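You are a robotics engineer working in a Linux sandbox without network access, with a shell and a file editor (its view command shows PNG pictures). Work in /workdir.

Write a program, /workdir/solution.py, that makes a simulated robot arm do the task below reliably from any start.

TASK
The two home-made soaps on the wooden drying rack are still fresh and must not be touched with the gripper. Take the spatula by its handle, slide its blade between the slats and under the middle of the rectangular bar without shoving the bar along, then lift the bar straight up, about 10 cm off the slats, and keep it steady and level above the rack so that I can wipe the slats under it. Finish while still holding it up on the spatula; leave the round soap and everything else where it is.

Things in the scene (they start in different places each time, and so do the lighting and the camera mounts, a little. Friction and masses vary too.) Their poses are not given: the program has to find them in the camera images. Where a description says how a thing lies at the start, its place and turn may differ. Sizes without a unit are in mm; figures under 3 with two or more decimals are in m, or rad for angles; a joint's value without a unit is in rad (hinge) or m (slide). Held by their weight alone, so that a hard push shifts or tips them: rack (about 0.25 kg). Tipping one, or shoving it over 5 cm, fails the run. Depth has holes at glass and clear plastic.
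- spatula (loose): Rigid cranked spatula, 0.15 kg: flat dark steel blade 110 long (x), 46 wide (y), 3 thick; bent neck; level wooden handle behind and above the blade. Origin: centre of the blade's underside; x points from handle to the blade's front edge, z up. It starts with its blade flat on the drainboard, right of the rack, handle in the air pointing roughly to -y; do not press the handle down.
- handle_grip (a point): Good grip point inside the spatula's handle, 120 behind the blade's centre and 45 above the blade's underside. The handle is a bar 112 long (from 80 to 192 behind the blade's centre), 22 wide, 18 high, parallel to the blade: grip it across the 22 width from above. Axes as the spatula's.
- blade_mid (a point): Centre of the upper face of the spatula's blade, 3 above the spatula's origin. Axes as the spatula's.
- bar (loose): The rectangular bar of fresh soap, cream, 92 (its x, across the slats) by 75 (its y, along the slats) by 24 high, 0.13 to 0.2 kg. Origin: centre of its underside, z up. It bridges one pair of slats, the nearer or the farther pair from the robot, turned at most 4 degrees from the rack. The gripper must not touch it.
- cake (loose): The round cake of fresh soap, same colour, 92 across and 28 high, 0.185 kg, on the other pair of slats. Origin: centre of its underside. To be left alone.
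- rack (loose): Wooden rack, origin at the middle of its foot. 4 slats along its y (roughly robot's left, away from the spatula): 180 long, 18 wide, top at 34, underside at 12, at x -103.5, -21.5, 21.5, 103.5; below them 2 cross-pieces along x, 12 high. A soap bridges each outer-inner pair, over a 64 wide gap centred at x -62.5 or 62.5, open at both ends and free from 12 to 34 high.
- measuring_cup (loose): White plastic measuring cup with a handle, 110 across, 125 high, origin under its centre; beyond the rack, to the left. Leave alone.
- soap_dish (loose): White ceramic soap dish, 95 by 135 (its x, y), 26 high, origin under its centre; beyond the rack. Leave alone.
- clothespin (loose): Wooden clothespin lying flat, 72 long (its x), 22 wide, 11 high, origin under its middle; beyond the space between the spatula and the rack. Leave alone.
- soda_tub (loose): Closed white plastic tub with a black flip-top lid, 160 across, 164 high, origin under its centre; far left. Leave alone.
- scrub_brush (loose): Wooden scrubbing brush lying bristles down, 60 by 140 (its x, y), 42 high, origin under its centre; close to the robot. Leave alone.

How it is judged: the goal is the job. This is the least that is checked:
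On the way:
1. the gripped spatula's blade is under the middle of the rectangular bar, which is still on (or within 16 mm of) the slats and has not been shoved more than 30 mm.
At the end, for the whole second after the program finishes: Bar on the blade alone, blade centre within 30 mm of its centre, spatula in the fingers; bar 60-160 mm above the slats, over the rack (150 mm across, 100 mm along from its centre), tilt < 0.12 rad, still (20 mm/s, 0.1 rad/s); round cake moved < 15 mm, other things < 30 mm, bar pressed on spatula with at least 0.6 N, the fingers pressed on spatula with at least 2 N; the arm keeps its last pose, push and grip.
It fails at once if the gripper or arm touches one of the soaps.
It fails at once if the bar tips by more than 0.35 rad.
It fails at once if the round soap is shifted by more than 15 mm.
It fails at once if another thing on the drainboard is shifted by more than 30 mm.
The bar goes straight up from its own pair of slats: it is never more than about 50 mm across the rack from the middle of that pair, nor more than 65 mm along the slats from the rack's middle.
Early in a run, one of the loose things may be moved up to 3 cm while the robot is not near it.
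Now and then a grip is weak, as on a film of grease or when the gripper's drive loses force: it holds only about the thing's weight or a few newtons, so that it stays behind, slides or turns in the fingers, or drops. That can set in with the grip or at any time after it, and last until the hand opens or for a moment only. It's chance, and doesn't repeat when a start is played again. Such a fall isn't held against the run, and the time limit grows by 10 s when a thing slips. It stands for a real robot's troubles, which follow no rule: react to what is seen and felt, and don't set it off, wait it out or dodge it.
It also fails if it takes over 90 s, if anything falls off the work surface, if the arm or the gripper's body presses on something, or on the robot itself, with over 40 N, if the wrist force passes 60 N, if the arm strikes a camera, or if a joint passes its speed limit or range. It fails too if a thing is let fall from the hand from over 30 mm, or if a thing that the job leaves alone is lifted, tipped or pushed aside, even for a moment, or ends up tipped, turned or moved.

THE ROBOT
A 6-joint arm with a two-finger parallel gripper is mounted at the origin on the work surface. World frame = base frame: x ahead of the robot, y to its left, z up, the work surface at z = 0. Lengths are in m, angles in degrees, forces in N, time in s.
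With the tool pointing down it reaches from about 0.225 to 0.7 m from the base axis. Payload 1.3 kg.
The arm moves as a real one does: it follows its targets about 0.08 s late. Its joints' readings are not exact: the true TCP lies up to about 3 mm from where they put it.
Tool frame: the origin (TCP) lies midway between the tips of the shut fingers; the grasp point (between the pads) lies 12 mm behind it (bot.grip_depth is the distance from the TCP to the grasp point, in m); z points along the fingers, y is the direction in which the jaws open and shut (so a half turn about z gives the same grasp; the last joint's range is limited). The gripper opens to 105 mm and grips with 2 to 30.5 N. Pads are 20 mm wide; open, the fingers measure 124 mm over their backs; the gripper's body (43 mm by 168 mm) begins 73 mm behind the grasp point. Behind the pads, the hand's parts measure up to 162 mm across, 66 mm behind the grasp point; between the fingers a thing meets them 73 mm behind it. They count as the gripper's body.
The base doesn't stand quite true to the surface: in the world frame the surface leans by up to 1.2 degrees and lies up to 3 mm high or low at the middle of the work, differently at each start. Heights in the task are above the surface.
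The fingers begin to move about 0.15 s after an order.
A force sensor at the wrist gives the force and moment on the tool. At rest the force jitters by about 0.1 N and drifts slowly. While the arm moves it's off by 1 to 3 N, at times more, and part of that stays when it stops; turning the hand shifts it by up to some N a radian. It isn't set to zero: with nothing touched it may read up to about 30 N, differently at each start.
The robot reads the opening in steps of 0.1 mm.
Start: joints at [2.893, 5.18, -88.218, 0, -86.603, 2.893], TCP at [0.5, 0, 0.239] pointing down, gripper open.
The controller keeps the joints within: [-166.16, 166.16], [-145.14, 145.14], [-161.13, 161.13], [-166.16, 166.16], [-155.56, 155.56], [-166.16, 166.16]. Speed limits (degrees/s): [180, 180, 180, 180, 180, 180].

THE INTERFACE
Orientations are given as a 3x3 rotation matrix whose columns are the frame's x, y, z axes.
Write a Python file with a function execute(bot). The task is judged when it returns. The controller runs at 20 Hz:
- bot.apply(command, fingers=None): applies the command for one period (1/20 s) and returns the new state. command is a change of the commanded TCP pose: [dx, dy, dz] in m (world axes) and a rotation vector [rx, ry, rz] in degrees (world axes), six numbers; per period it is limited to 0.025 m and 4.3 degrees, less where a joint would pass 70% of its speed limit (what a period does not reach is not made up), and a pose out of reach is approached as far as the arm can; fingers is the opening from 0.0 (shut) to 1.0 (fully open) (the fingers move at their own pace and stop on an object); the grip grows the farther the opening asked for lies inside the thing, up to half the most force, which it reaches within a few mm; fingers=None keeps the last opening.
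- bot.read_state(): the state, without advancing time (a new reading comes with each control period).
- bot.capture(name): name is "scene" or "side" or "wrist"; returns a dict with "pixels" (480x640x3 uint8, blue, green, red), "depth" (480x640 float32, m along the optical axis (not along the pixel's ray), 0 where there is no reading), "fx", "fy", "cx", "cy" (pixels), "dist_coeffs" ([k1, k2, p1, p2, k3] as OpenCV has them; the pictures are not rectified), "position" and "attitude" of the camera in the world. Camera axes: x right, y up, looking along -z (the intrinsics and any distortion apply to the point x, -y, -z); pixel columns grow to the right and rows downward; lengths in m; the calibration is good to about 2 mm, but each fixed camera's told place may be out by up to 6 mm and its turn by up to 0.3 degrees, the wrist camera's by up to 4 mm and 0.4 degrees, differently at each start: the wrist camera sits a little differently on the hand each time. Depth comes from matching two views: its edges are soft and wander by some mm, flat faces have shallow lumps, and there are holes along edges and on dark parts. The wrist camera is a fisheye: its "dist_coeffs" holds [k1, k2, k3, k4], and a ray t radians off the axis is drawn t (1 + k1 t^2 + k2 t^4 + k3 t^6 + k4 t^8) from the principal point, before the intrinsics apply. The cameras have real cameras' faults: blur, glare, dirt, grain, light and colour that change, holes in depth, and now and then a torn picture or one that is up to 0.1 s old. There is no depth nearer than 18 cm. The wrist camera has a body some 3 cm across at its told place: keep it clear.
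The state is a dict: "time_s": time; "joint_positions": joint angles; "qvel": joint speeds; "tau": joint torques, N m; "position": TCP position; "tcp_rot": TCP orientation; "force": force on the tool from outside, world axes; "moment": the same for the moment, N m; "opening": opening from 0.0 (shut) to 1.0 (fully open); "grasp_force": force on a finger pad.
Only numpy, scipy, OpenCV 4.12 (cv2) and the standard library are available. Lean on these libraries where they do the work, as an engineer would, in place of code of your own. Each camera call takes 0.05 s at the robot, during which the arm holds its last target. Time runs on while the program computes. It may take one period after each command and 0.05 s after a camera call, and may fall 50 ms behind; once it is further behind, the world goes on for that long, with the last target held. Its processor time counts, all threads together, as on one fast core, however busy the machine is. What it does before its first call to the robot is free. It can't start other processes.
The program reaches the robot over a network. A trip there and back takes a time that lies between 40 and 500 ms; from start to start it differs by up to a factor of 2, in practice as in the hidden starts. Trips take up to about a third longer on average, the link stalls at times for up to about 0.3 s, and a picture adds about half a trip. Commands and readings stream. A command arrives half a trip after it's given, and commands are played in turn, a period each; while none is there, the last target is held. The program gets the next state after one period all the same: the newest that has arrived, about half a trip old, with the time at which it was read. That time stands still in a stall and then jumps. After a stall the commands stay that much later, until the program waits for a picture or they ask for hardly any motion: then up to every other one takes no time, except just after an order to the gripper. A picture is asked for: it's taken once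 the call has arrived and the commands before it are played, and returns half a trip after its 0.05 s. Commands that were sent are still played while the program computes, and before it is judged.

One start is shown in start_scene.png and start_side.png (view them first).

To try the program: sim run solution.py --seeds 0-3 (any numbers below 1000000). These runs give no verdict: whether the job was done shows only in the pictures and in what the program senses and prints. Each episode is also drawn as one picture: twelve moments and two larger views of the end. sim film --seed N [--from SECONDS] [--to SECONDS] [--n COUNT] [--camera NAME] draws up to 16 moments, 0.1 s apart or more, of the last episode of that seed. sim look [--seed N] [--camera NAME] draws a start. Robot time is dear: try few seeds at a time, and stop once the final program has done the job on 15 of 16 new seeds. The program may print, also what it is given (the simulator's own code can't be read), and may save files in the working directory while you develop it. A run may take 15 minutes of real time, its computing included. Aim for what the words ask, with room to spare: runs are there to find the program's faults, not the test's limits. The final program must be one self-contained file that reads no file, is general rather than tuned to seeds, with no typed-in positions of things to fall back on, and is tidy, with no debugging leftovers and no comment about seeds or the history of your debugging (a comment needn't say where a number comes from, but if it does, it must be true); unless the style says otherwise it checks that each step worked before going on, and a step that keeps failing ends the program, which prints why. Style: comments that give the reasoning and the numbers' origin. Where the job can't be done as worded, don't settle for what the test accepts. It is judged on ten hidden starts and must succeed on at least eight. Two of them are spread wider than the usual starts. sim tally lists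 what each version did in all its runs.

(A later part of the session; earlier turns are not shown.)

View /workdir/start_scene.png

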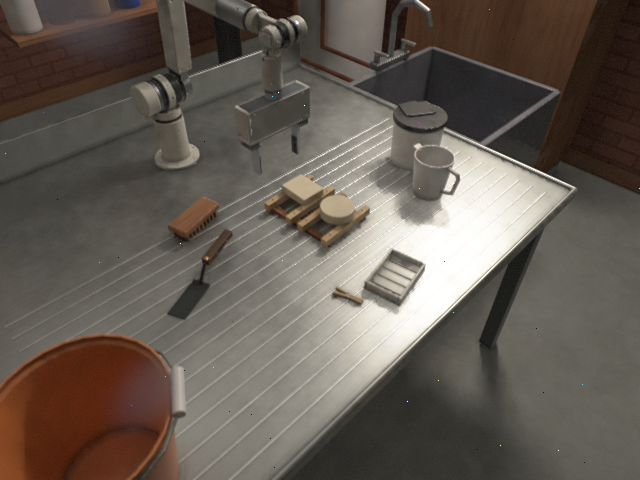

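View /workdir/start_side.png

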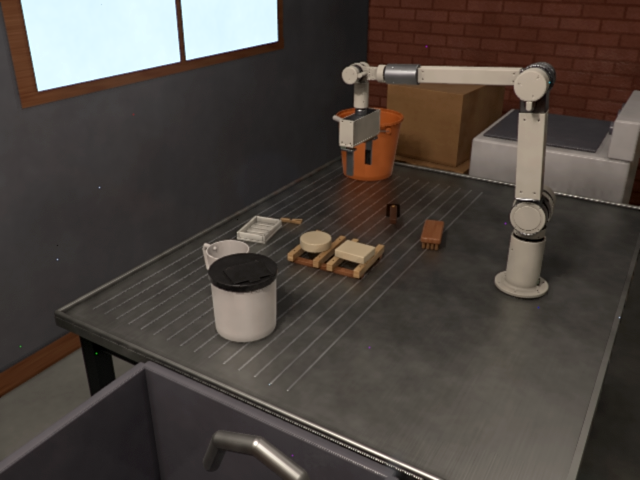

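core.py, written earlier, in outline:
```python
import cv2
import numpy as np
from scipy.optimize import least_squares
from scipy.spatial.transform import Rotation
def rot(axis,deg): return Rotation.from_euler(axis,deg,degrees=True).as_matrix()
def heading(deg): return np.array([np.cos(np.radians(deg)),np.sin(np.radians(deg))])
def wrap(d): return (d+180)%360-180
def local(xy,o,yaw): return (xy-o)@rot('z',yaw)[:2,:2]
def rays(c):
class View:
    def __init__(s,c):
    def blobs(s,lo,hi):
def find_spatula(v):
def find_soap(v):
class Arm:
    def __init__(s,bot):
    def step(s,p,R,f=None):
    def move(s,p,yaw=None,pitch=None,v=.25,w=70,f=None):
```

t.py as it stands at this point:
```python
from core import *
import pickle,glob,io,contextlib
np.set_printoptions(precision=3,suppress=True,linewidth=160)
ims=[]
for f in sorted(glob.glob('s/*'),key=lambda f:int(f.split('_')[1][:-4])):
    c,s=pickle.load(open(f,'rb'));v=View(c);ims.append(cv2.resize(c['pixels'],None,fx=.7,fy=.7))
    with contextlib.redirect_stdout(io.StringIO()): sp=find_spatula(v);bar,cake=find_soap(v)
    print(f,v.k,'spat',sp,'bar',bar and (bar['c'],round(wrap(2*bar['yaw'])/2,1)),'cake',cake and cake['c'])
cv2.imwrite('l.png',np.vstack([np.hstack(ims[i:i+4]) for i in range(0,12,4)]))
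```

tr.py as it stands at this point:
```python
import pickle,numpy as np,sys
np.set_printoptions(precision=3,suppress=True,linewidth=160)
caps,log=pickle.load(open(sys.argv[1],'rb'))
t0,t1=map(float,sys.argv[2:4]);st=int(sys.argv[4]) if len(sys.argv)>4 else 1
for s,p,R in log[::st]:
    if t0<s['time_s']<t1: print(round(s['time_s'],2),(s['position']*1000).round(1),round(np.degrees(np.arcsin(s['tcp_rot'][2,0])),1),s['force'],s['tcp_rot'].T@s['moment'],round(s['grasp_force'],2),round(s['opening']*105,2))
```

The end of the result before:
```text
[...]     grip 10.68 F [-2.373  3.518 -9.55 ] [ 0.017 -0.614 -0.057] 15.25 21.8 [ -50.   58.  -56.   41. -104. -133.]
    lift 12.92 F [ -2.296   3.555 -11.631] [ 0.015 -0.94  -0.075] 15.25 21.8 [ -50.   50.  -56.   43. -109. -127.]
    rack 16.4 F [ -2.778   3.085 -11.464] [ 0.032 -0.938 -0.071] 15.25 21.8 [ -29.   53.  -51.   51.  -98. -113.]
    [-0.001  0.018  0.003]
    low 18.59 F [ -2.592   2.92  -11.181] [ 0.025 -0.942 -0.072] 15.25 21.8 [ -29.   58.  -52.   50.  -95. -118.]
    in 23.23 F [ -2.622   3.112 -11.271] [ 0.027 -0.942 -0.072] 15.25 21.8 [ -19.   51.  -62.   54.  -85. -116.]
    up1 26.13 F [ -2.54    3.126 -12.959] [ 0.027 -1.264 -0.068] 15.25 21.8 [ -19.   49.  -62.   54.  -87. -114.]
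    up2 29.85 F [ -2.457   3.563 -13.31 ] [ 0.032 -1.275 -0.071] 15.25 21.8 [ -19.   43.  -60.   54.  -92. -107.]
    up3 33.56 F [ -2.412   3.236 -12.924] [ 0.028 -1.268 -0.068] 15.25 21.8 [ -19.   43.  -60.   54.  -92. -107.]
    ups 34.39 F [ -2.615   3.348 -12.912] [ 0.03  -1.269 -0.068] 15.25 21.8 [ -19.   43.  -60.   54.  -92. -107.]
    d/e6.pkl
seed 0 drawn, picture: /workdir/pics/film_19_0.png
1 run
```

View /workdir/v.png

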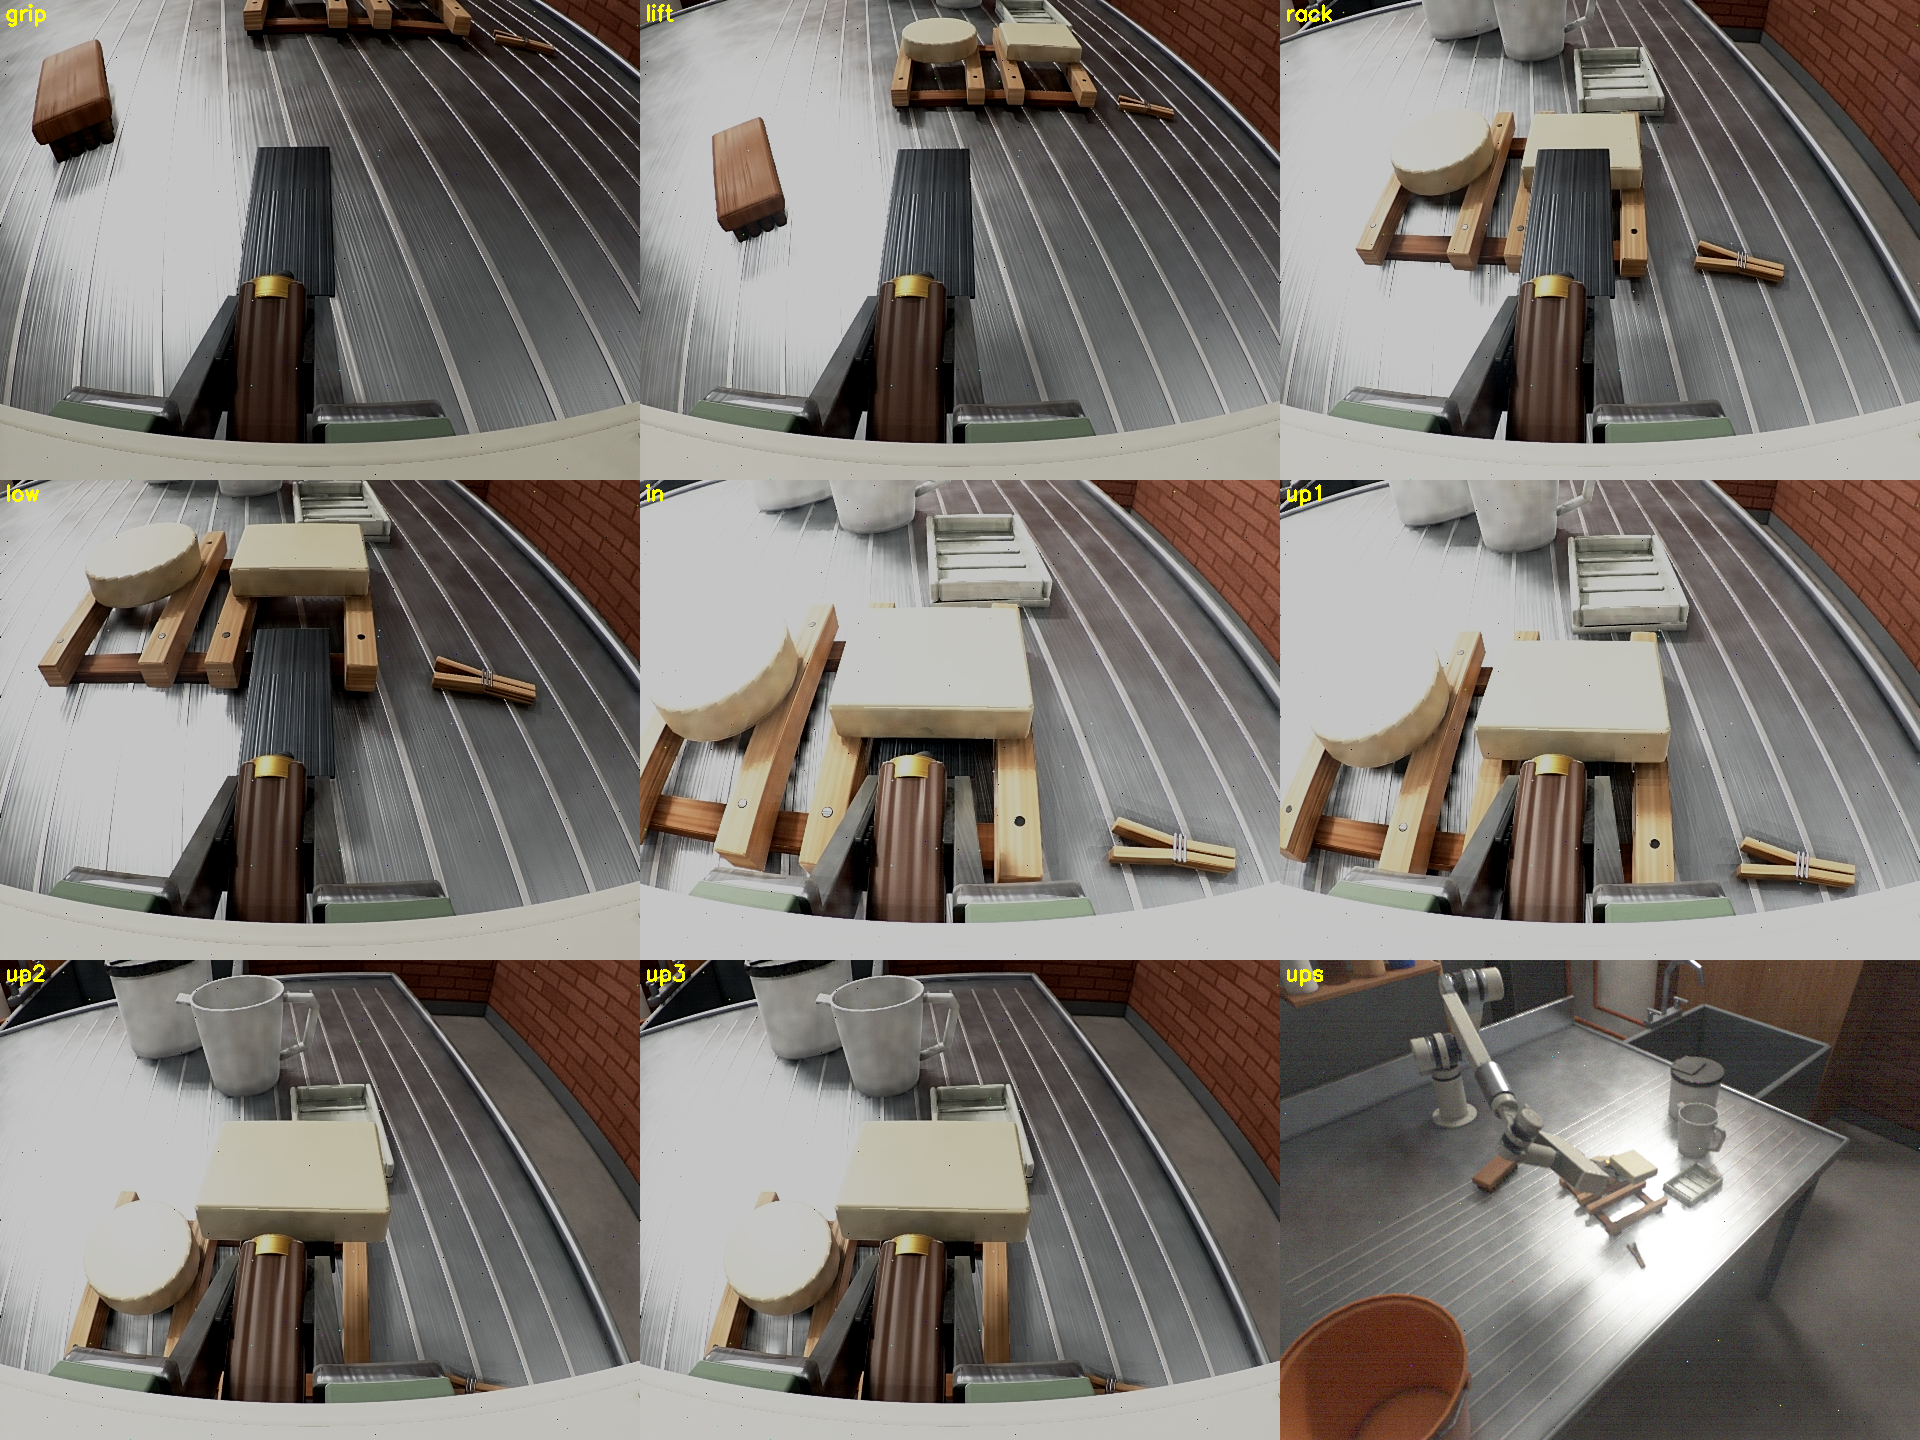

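```bash
cd /workdir; cat > t.py <<'E'
from core import *
import pickle
np.set_printoptions(precision=4,suppress=True,linewidth=160)
caps,log=pickle.load(open('d/e6.pkl','rb'))
ims=[]
for t,c,s,p,R in caps:
    if t in('survey','close','ups'):continue
    d=c['depth'];P=(rays(c)*d[...,None])@c['attitude'].T+c['position']
    Rs=s['tcp_rot']@DOWN@rot('y',55)
    Q=(P-s['position'])@Rs-[.110-.034*np.sin(np.radians(55)),0,-(.045-.034*np.cos(np.radians(55)))]
    v=View(c)
    print(t,'plane',v.k, 'cam',s['tcp_rot'].T@(c['position']-s['position']))
    m=(d>0)&(abs(Q[...,0]-.01)<.04)&(abs(Q[...,1])<.016)&(abs(Q[...,2]-.003)<.009)
    for nm,m in(('blade',m),('bar',(d>0)&(abs(Q[...,0])<.028)&(abs(Q[...,1])<.035)&(abs(Q[...,2]-.027)<.009))):
      if m.sum()>200:
        q=Q[m];A=np.c_[q[:,:2],np.ones(len(q))];k=np.linalg.lstsq(A,q[:,2],rcond=None)[0]
        print('   ',nm,m.sum(),np.degrees(k[:2]),k[2]*1000,(q[:,2]-A@k).std()*1000)
    m=(d>0)&(abs(Q[...,0])<.07)&(abs(Q[...,1])<.03)&(abs(Q[...,2]-.003)<.005)
    if m.sum()>200 and t in('lift','rack'):
        q=Q[m];print('    x',np.percentile(q[:,0],[.5,99.5]))
        for x in(-.03,0,.03): print('    y',np.percentile(q[abs(q[:,0]-x)<.015,1],[1,99]))
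    a=cv2.applyColorMap(np.clip((Q[...,2]+.015)/.05*255,0,255).astype(np.uint8),cv2.COLORMAP_TURBO);a[d==0]=0;ims.append(a)
cv2.imwrite('v.png',np.vstack([np.hstack(ims[i:i+3]) for i in(0,3,6)]))
E
python3 t.py; python3 tr.py d/e6.pkl 23 27 3
```

View /workdir/v.png

```text
above plane [0.0007 0.017  0.0022] cam [ 0.0669  0.0167 -0.1441]
down plane [0.0007 0.0169 0.0022] cam [ 0.0669  0.0167 -0.1441]
    blade 5552 [0.7692 0.0344] 1.7996636887851472 0.498711749109759
grip plane [0.0007 0.0169 0.0021] cam [ 0.0669  0.0167 -0.1441]
    blade 5547 [0.6688 0.0534] 1.8472918695700449 0.5010094773470487
lift plane [0.0009 0.0171 0.0023] cam [ 0.0669  0.0167 -0.1441]
    blade 5539 [ 0.2114 -0.09  ] 0.9501143728031437 0.49778482985599926
    x [-0.0576  0.0502]
    y [-0.0224  0.0213]
    y [-0.0221  0.0211]
    y [-0.0213  0.0213]
rack plane [-0.0014  0.0177  0.0026] cam [ 0.0669  0.0167 -0.1441]
    blade 5600 [ 0.1422 -0.1339] 0.9614915127634472 0.5007909383164972
    x [-0.0573  0.0499]
    y [-0.0225  0.0213]
    y [-0.0224  0.021 ]
    y [-0.0218  0.0216]
low plane [-0.0017  0.0176  0.0026] cam [ 0.0669  0.0167 -0.1441]
    blade 5521 [ 0.1682 -0.308 ] 1.0089741485446053 0.5119743918978977
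in plane [-0.0027  0.0178  0.0025] cam [ 0.0669  0.0167 -0.1441]
    bar 10058 [0.8362 0.1889] 31.74292675800227 0.45511205227330764
up1 plane [-0.0027  0.0176  0.0026] cam [ 0.0665  0.0164 -0.1438]
    blade 1102 [-11.2373  -0.6816] 13.888978827105454 1.2398415454918965
up2 plane [-0.0027  0.0178  0.0028] cam [ 0.0669  0.0167 -0.1441]
    blade 872 [-13.0066  -0.7767] 14.809847987973761 1.1427092135289743
up3 plane [-0.0026  0.0178  0.0028] cam [ 0.0669  0.0167 -0.1441]
    blade 876 [-12.8812  -0.4732] 14.878040018081682 1.2344022293592205
23.39 [667.1  -3.4  53.4] 55.2 [ -2.577   2.978 -11.438] [ 0.024 -0.935 -0.08 ] 15.25 21.8
23.54 [667.1  -3.4  53.4] 55.2 [ -2.574   3.016 -11.124] [ 0.029 -0.937 -0.079] 15.25 21.8
23.71 [667.1  -3.4  53.4] 55.2 [ -2.546   2.915 -11.419] [ 0.031 -0.939 -0.071] 15.25 21.8
23.85 [667.1  -3.4  53.5] 55.2 [ -2.341   3.13  -11.407] [ 0.019 -0.947 -0.074] 15.25 21.8
24.0 [667.3  -3.5  54.2] 55.1 [ -2.785   2.919 -11.674] [ 0.027 -0.957 -0.071] 15.25 21.8
24.06 [667.4  -3.5  54.6] 55.1 [ -2.558   3.099 -12.098] [ 0.022 -0.959 -0.073] 15.25 21.8
24.27 [667.4  -3.5  57.1] 55.2 [ -2.149   3.078 -11.367] [ 0.018 -0.945 -0.076] 15.25 21.8
24.42 [667.4  -3.5  59.4] 55.2 [ -2.553   2.931 -11.015] [ 0.023 -0.93  -0.076] 15.25 21.8
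24.56 [667.2  -3.4  59.8] 55.2 [ -2.737   3.295 -11.351] [ 0.029 -0.95  -0.073] 15.25 21.8
24.75 [666.8  -3.3  62.4] 55.2 [ -3.219   3.195 -12.854] [ 0.056 -1.153 -0.071] 15.25 21.8
24.88 [666.8  -3.3  64.9] 55.2 [ -2.779   3.543 -12.615] [ 0.036 -1.178 -0.07 ] 15.25 21.8
25.03 [666.8  -3.3  68.1] 55.2 [ -2.21    3.19  -13.269] [ 0.022 -1.191 -0.065] 15.25 21.8
25.22 [666.7  -3.3  71.4] 55.2 [ -2.342   2.985 -12.43 ] [ 0.033 -1.179 -0.065] 15.25 21.8
25.35 [666.6  -3.3  73.5] 55.2 [ -3.088   3.208 -12.719] [ 0.02  -1.17  -0.063] 15.25 21.8
26.18 [666.9  -3.5  78.2] 55.1 [ -2.529   3.16  -12.836] [ 0.027 -1.271 -0.073] 15.25 21.8
26.29 [667.   -3.5  78.3] 55.1 [ -2.538   3.173 -13.153] [ 0.027 -1.275 -0.072] 15.25 21.8
26.49 [667.   -3.5  78.3] 55.1 [ -2.569   3.134 -12.88 ] [ 0.032 -1.272 -0.071] 15.25 21.8
26.6 [667.   -3.5  78.4] 55.1 [ -2.779   2.945 -12.97 ] [ 0.036 -1.279 -0.067] 15.25 21.8
26.77 [667.   -3.5  79.3] 55.2 [ -2.493   2.735 -13.264] [ 0.026 -1.278 -0.076] 15.25 21.8
26.92 [667.   -3.5  81.6] 55.2 [ -2.56    3.331 -13.343] [ 0.023 -1.289 -0.077] 15.25 21.8
26.92 [667.   -3.5  81.6] 55.2 [ -2.56    3.331 -13.343] [ 0.023 -1.289 -0.077] 15.25 21.8
```

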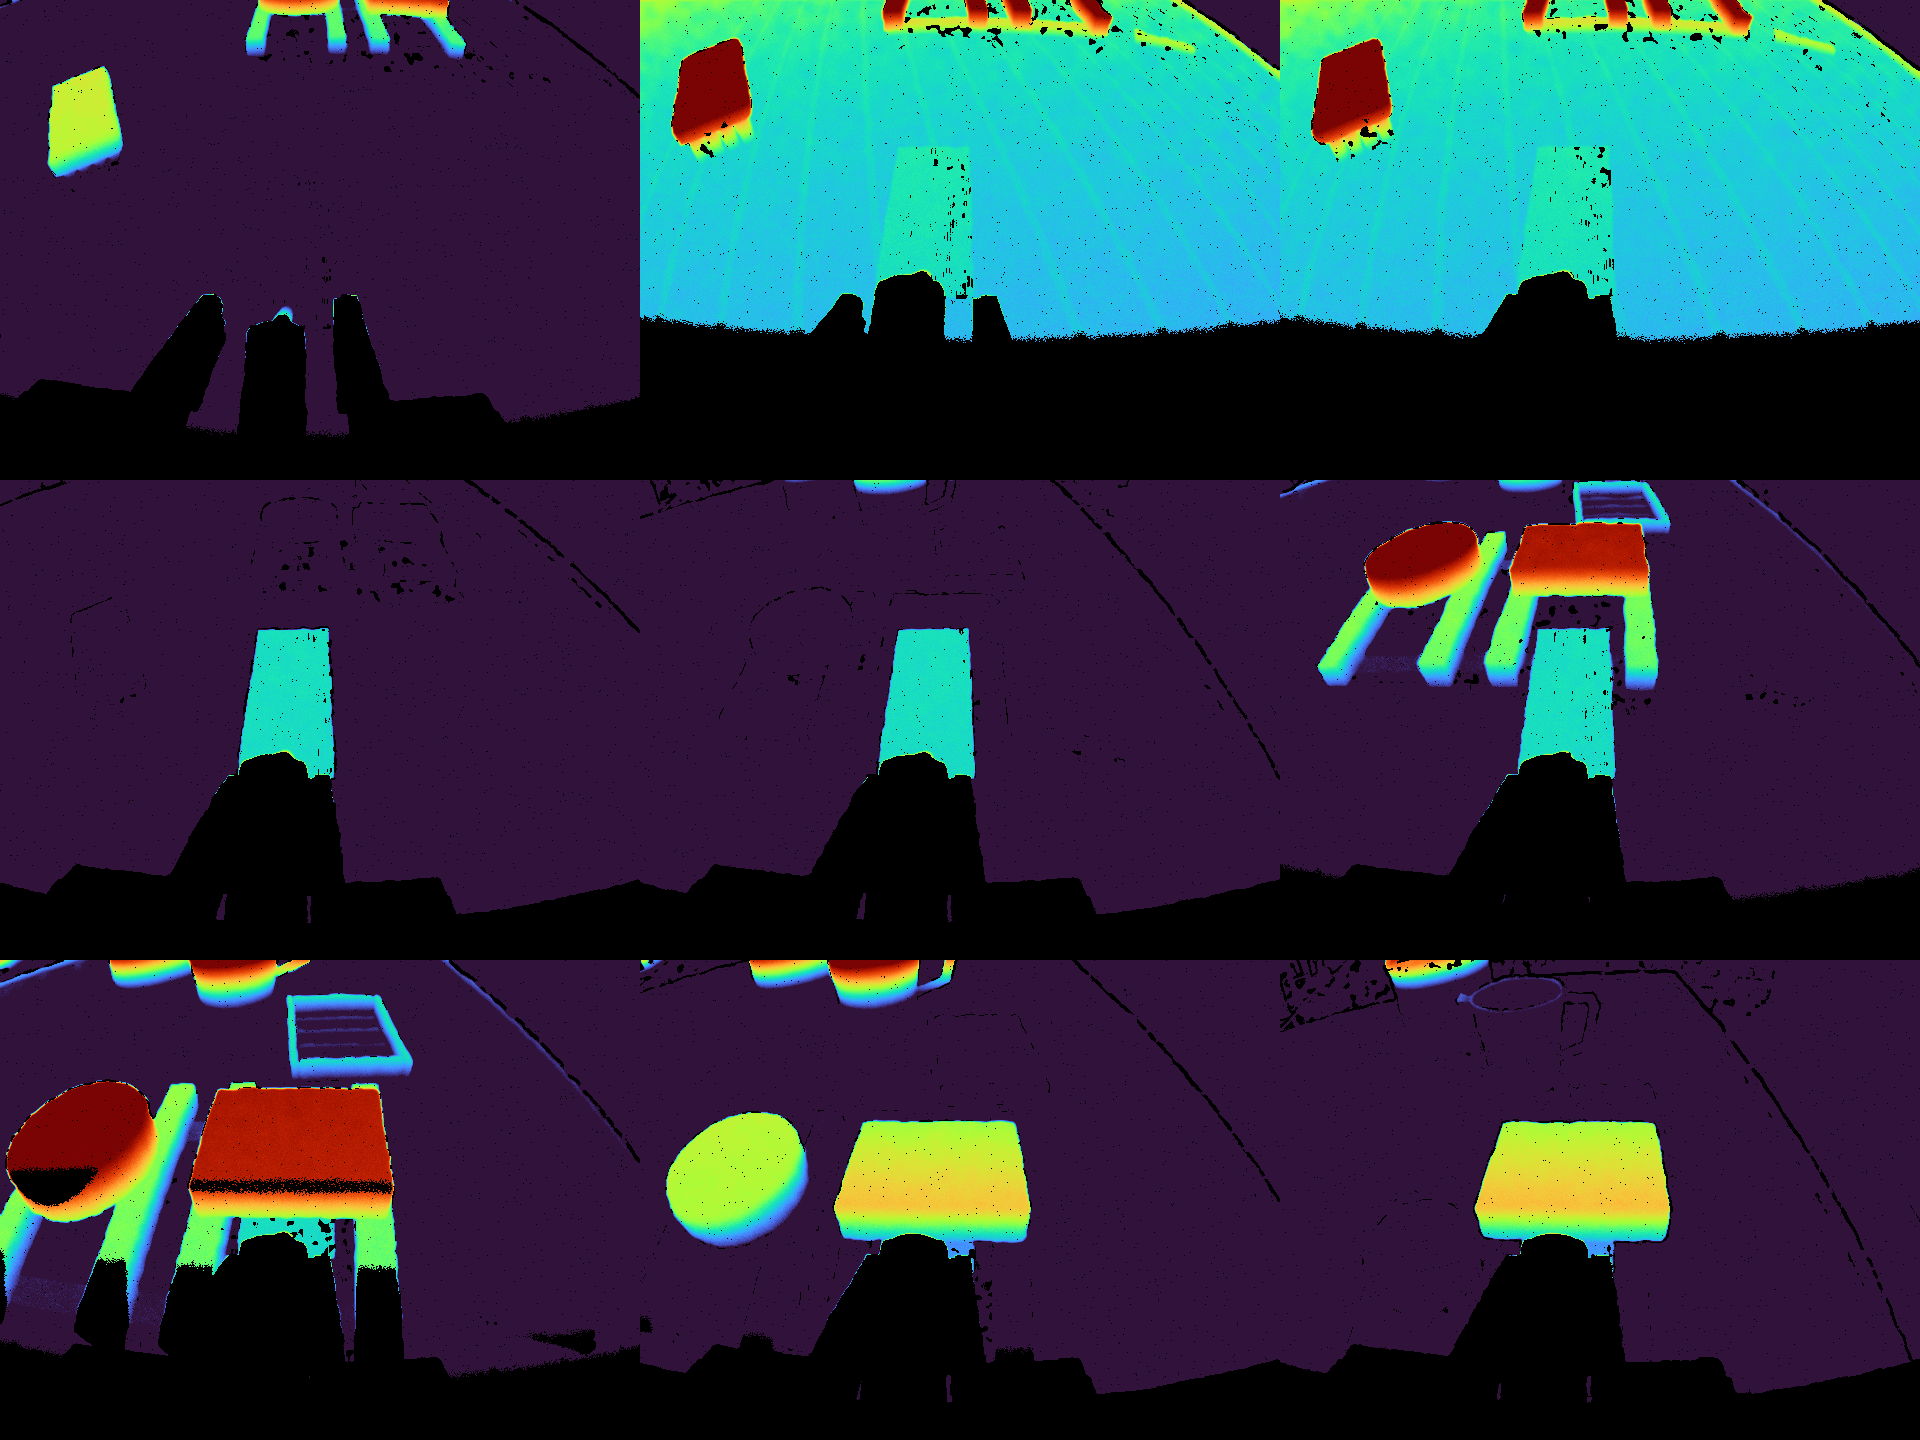

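```bash
cd /workdir; cat > t.py <<'E'
from core import *
import pickle,glob,io,contextlib
np.set_printoptions(precision=3,suppress=True,linewidth=160)
def ras(q,h,x0,x1,y0,y1,res=.001):
    m=(q[:,0]>x0)&(q[:,0]<x1)&(q[:,1]>y0)&(q[:,1]<y1);q=q[m];h=h[m];o=np.argsort(h)
    g=np.full((int((y1-y0)/res)+1,int((x1-x0)/res)+1),-1.);g[((q[o,1]-y0)/res).astype(int),((q[o,0]-x0)/res).astype(int)]=h[o]
    a=cv2.applyColorMap(np.clip((g+.005)/.075*255,0,255).astype(np.uint8),cv2.COLORMAP_TURBO);a[g==-1]=0;return a
ims=[]
for f in sorted(glob.glob('s/*'),key=lambda f:int(f.split('_')[1][:-4])):
    c,s=pickle.load(open(f,'rb'));v=View(c)
    with contextlib.redirect_stdout(io.StringIO()): sp=find_spatula(v);bar,cake=find_soap(v)
    q=local(v.xy,bar['c'],wrap(2*bar['yaw'])/2+90)
    a=cv2.resize(ras(q,v.h,-.3,.15,-.15,.15,.002),None,fx=2,fy=2,interpolation=0)
    for x in range(0,450,50):cv2.line(a,(x,0),(x,8),(255,255,255))
    ims.append(a)
    m=(abs(abs(q[:,1])-.041)<.012)&(abs(v.h-.034)<.004)&(abs(q[:,0])<.13)
    print(np.percentile(q[m,0],[1,99]),np.median(q[m&(q[:,1]>0),1])+np.median(q[m&(q[:,1]<0),1]))
caps,log=pickle.load(open('d/e6.pkl','rb'));C={t:c for t,c,*_ in caps}
v=View(C['close']);o,y=find_spatula(v);q=local(v.xy,o,y)
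for x in np.arange(-.095,-.035,.004):
    m=(abs(q[:,0]-x)<.002)&(abs(q[:,1])<.002);print(round(x,3),m.sum(),np.median(v.h[m]).round(4))
m=(abs(v.h-.054)<.003)&(abs(q[:,1])<.015)&(abs(q[:,0]+.13)<.1);print('handle',np.percentile(q[m,0],[.5,99.5]))
v=View(pickle.load(open('d/p0.pkl','rb'))['wrist']);q=local(v.xy,np.array([.617,.088]),82)
m=(abs(v.h-.034)<.003)&(abs(q[:,0])<.13)&(abs(q[:,1])<.12);print('slat',np.percentile(q[m,0],[.5,99.5]))
m=(abs(v.h-.012)<.002)&(abs(q[:,0])<.13)&(abs(q[:,1])<.008);print('cross',np.percentile(q[m&(q[:,0]<0),0],[1,99]),np.percentile(q[m&(q[:,0]>0),0],[1,99]))
cv2.imwrite('l.png',np.vstack([np.hstack(ims[i:i+4]) for i in range(0,12,4)]))
E
python3 t.py
```

View /workdir/l.png

```text
[-0.074  0.101] 0.008550003197429747
[-0.096  0.083] -0.001719211505757809
[-0.092  0.085] 0.006401975228164623
[-0.079  0.1  ] 0.0005978870961085084
[-0.085  0.092] -0.0017456617712832204
[-0.093  0.083] 0.0071014133248129205
[-0.089  0.088] 0.007741788090613558
[-0.085  0.091] 0.004067625715477037
[-0.104  0.074] 0.00835973127556787
[-0.102  0.073] 0.0028764366989330672
[-0.099  0.073] -0.00661597129516607
[-0.102  0.076] 0.0025334468233349575
spat 0.11343502807617188 0.021775957107543945 0.05380617569452474 [np.int64(445), np.int64(37)]
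-0.095 36 0.0538
-0.091 36 0.0545
-0.087 37 0.0553
-0.083 49 0.0541
-0.079 41 0.0461
-0.075 38 0.0436
-0.071 42 0.0391
-0.067 36 0.0344
-0.063 40 0.0297
-0.059 38 0.0236
-0.055 27 0.0193
-0.051 30 0.0142
-0.047 30 0.0089
-0.043 27 0.0029
-0.039 25 0.0029
handle [-0.191 -0.083]
slat [-0.102  0.075]
cross [-0.092 -0.069] [0.042 0.06 ]
```

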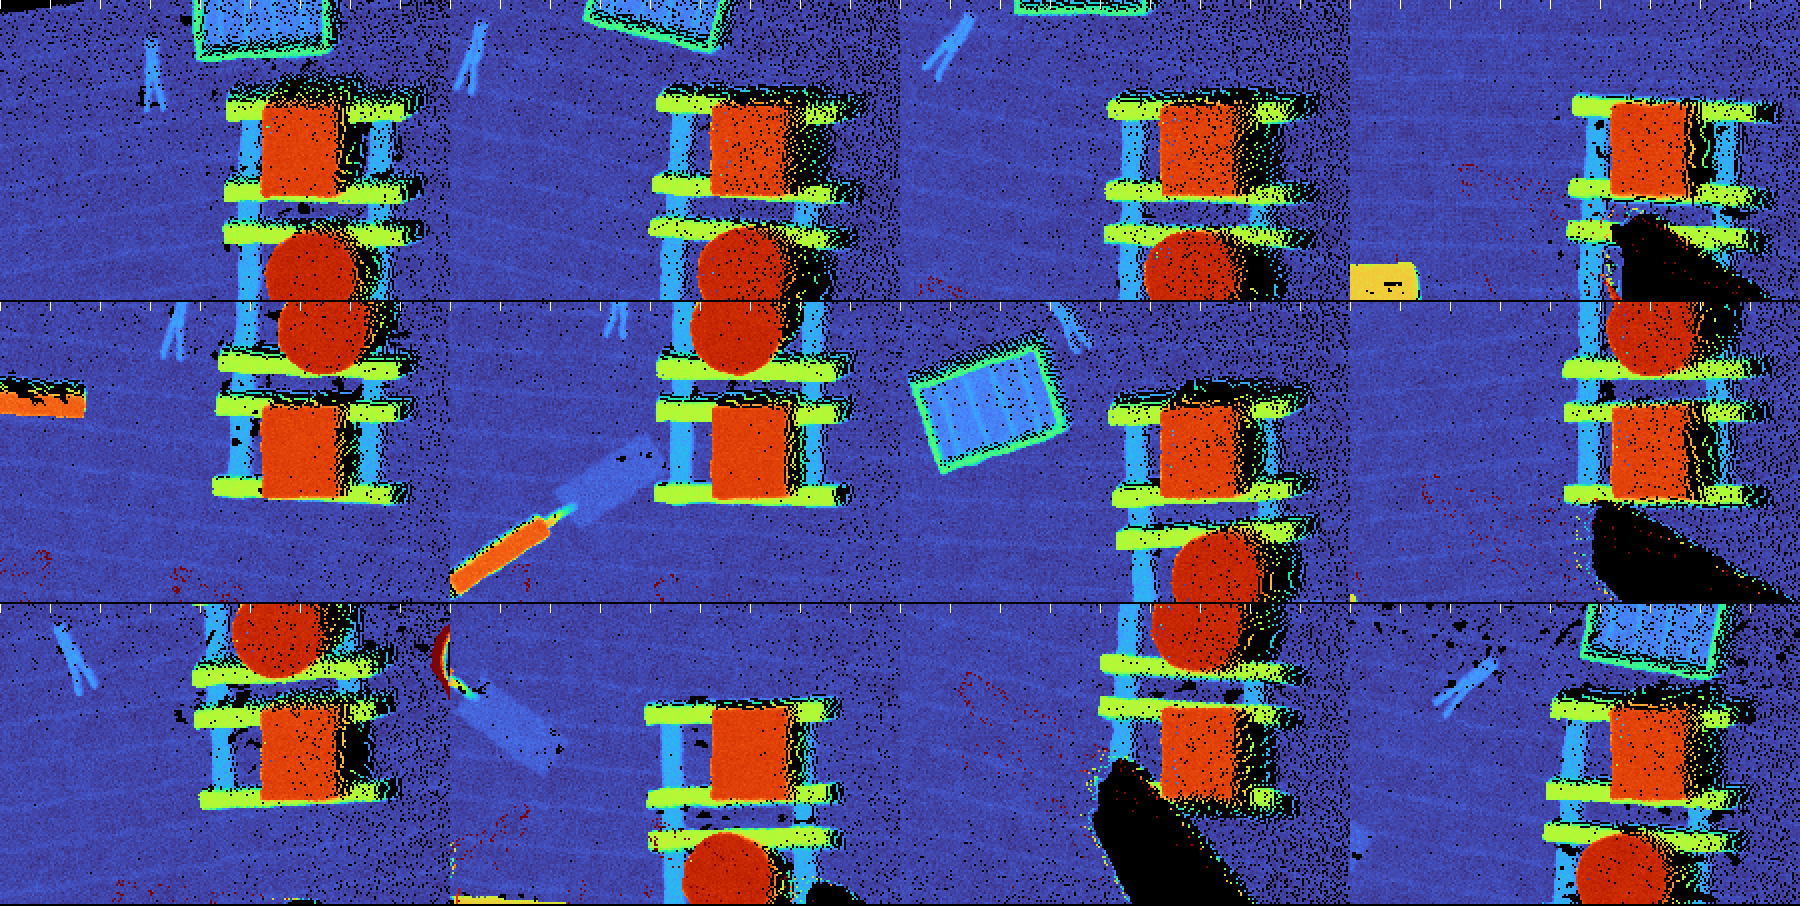

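```bash
cd /workdir; cat > kin.py <<'E'
import numpy as np
from scipy.optimize import least_squares
import cv2
def Rz(a):a=np.radians(a);c,s=np.cos(a),np.sin(a);return np.array([[c,-s,0],[s,c,0],[0,0,1]])
def Ry(a):a=np.radians(a);c,s=np.cos(a),np.sin(a);return np.array([[c,0,s],[0,1,0],[-s,0,c]])
def fk(q):
    R=Rz(q[0]);p=R@[0,.01,.2234];R=R@Ry(q[1]);p=p+R@[0,0,.3287];R=R@Ry(-q[2]);p=p+R@[0,0,.4705]
    R=R@Rz(q[3]);p=p+R@[0,-.0352,0];R=R@Ry(-q[4]);p=p+R@[0,0,.2844];return p,R@Rz(q[5]+180)
def ik(p,R,q):
    def f(q):
        a,b=fk(q);return np.r_[(a-p)*5,cv2.Rodrigues(b@R.T)[0].ravel()]
    r=least_squares(f,q,method='lm');return r.x,np.abs(r.fun).max()
E
cat > t.py <<'E'
from kin import *
np.set_printoptions(precision=0,suppress=True,linewidth=160)
D=np.diag([1.,-1,-1])
for x,y in[(.36,-.3),(.45,-.15),(.5,-.3),(.62,-.25),(.6,-.05)]:
    print(x,y)
    for th in range(0,140,15):
        q=np.array([-25,20,-80,0,-80,-25-th],float)
        for b in np.linspace(0,55,6):
            R=Rz(th)@Ry(-b)@D;p=np.array([x,y,.03]);q,e=ik(p,R,q)
        w=p-.2844*R[:,2]
        print('  ',th,'rel',round(th-np.degrees(np.arctan2(w[1],w[0]))),'reach',round(np.linalg.norm(w-[0,0,.2234]),3),q,'X' if e>1e-4 else '')
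import pickle
from scipy.spatial.transform import Rotation
for f,t0,t1 in(('d/e6.pkl',4.4,9.3),):
    caps,log=pickle.load(open(f,'rb'));S=[s for s,_,_ in log if t0<s['time_s']<t1]
    g=np.array([-s['tcp_rot'][2] for s in S]);M=np.array([s['tcp_rot'].T@s['moment'] for s in S])
    A=np.c_[g[:,0],-g[:,2],np.ones(len(g))];k=np.linalg.lstsq(A,M[:,1],rcond=None)[0];print([round(x,3) for x in k],np.abs(A@k-M[:,1]).max())
E
python3 t.py
```

```text
0.36 -0.3
   0 rel 67 reach 0.327 [ -67.    3. -132.   77.  -51. -123.] 
   15 rel 84 reach 0.386 [ -69.   12. -122.   67.  -62. -127.] 
   30 rel 99 reach 0.447 [ -68.   21. -111.   58.  -73. -130.] 
   45 rel 112 reach 0.505 [ -66.   29. -101.   51.  -82. -133.] 
   60 rel 124 reach 0.559 [ -63.   36.  -90.   44.  -91. -137.] 
   75 rel 135 reach 0.605 [ -59.   42.  -81.   37.  -99. -142.] 
   90 rel 146 reach 0.644 [ -54.   48.  -72.   30. -107. -148.] 
   105 rel 156 reach 0.673 [ -49.   53.  -65.   23. -113. -155.] 
   120 rel 166 reach 0.693 [ -44.   56.  -60.   14. -117. -164.] 
   135 rel 177 reach 0.702 [ -39.   58.  -58.    5. -119. -174.] 
0.45 -0.15
   0 rel 35 reach 0.266 [ -38.   -8. -143.   96.  -30. -120.] 
   15 rel 58 reach 0.309 [ -44.    0. -135.   82.  -45. -122.] 
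   30 rel 77 reach 0.365 [ -47.    9. -125.   71.  -58. -125.] 
   45 rel 93 reach 0.426 [ -47.   18. -115.   62.  -68. -128.] 
   60 rel 107 reach 0.486 [ -45.   26. -104.   54.  -78. -131.] 
   75 rel 119 reach 0.542 [ -42.   33.  -94.   47.  -87. -135.] 
   90 rel 130 reach 0.592 [ -39.   40.  -84.   40.  -96. -139.] 
   105 rel 141 reach 0.634 [ -35.   46.  -74.   33. -104. -145.] 
   120 rel 152 reach 0.667 [ -30.   52.  -66.   26. -111. -152.] 
   135 rel 162 reach 0.691 [ -25.   56.  -60.   18. -116. -160.] 
0.5 -0.3
   0 rel 48 reach 0.403 [ -49.   15. -119.   85.  -39. -118.] 
   15 rel 68 reach 0.454 [ -53.   22. -110.   73.  -52. -118.] 
   30 rel 84 reach 0.513 [ -54.   30.  -99.   64.  -65. -120.] 
   45 rel 99 reach 0.574 [ -53.   38.  -87.   56.  -77. -123.] 
   60 rel 113 reach 0.632 [ -51.   46.  -74.   50.  -88. -126.] 
   75 rel 125 reach 0.686 [ -49.   55.  -60.   44. -100. -130.] 
   90 rel 137 reach 0.731 [ -45.   63.  -46.   38. -111. -135.] 
   105 rel 148 reach 0.768 [ -42.   73.  -30.   32. -122. -141.] 
   120 rel 159 reach 0.795 [ -38.   85.  -10.   26. -135. -148.] 
   135 rel 170 reach 0.812 [ -33.   92.    1.   16. -141. -161.] X
0.62 -0.25
   0 rel 33 reach 0.462 [ -34.   23. -108.   91.  -27. -112.] 
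   15 rel 53 reach 0.503 [ -38.   28. -100.   78.  -42. -111.] 
   30 rel 71 reach 0.557 [ -41.   35.  -90.   68.  -57. -112.] 
   45 rel 87 reach 0.617 [ -42.   44.  -77.   60.  -70. -115.] 
   60 rel 102 reach 0.677 [ -41.   53.  -62.   54.  -84. -117.] 
   75 rel 115 reach 0.735 [ -39.   64.  -44.   49.  -98. -119.] 
   90 rel 128 reach 0.786 [ -37.   80.  -18.   46. -114. -120.] 
   105 rel 140 reach 0.83 [ -34.   91.    3.   43. -125. -123.] X
   120 rel 152 reach 0.865 [ -31.   90.    3.   35. -128. -135.] X
   135 rel 163 reach 0.888 [ -27.   89.    2.   24. -131. -150.] X
0.6 -0.05
   0 rel 8 reach 0.372 [  -4.   10. -129.  -13.   15.   10.] 
   15 rel 31 reach 0.392 [ -19.   13. -121.   97.  -27. -119.] 
   30 rel 53 reach 0.433 [ -23.   19. -113.   82.  -42. -116.] 
   45 rel 71 reach 0.486 [ -26.   26. -104.   71.  -55. -117.] 
   60 rel 88 reach 0.546 [ -27.   34.  -92.   62.  -68. -120.] 
   75 rel 102 reach 0.606 [ -26.   42.  -80.   55.  -80. -122.] 
   90 rel 115 reach 0.664 [ -24.   51.  -66.   48.  -92. -125.] 
   105 rel 128 reach 0.716 [ -21.   60.  -51.   43. -104. -129.] 
   120 rel 139 reach 0.76 [ -18.   70.  -34.   38. -116. -134.] 
   135 rel 151 reach 0.795 [ -14.   85.  -11.   33. -131. -138.] 
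[np.float64(0.873), np.float64(-0.031), np.float64(0.049)] 0.028867487325779567
```

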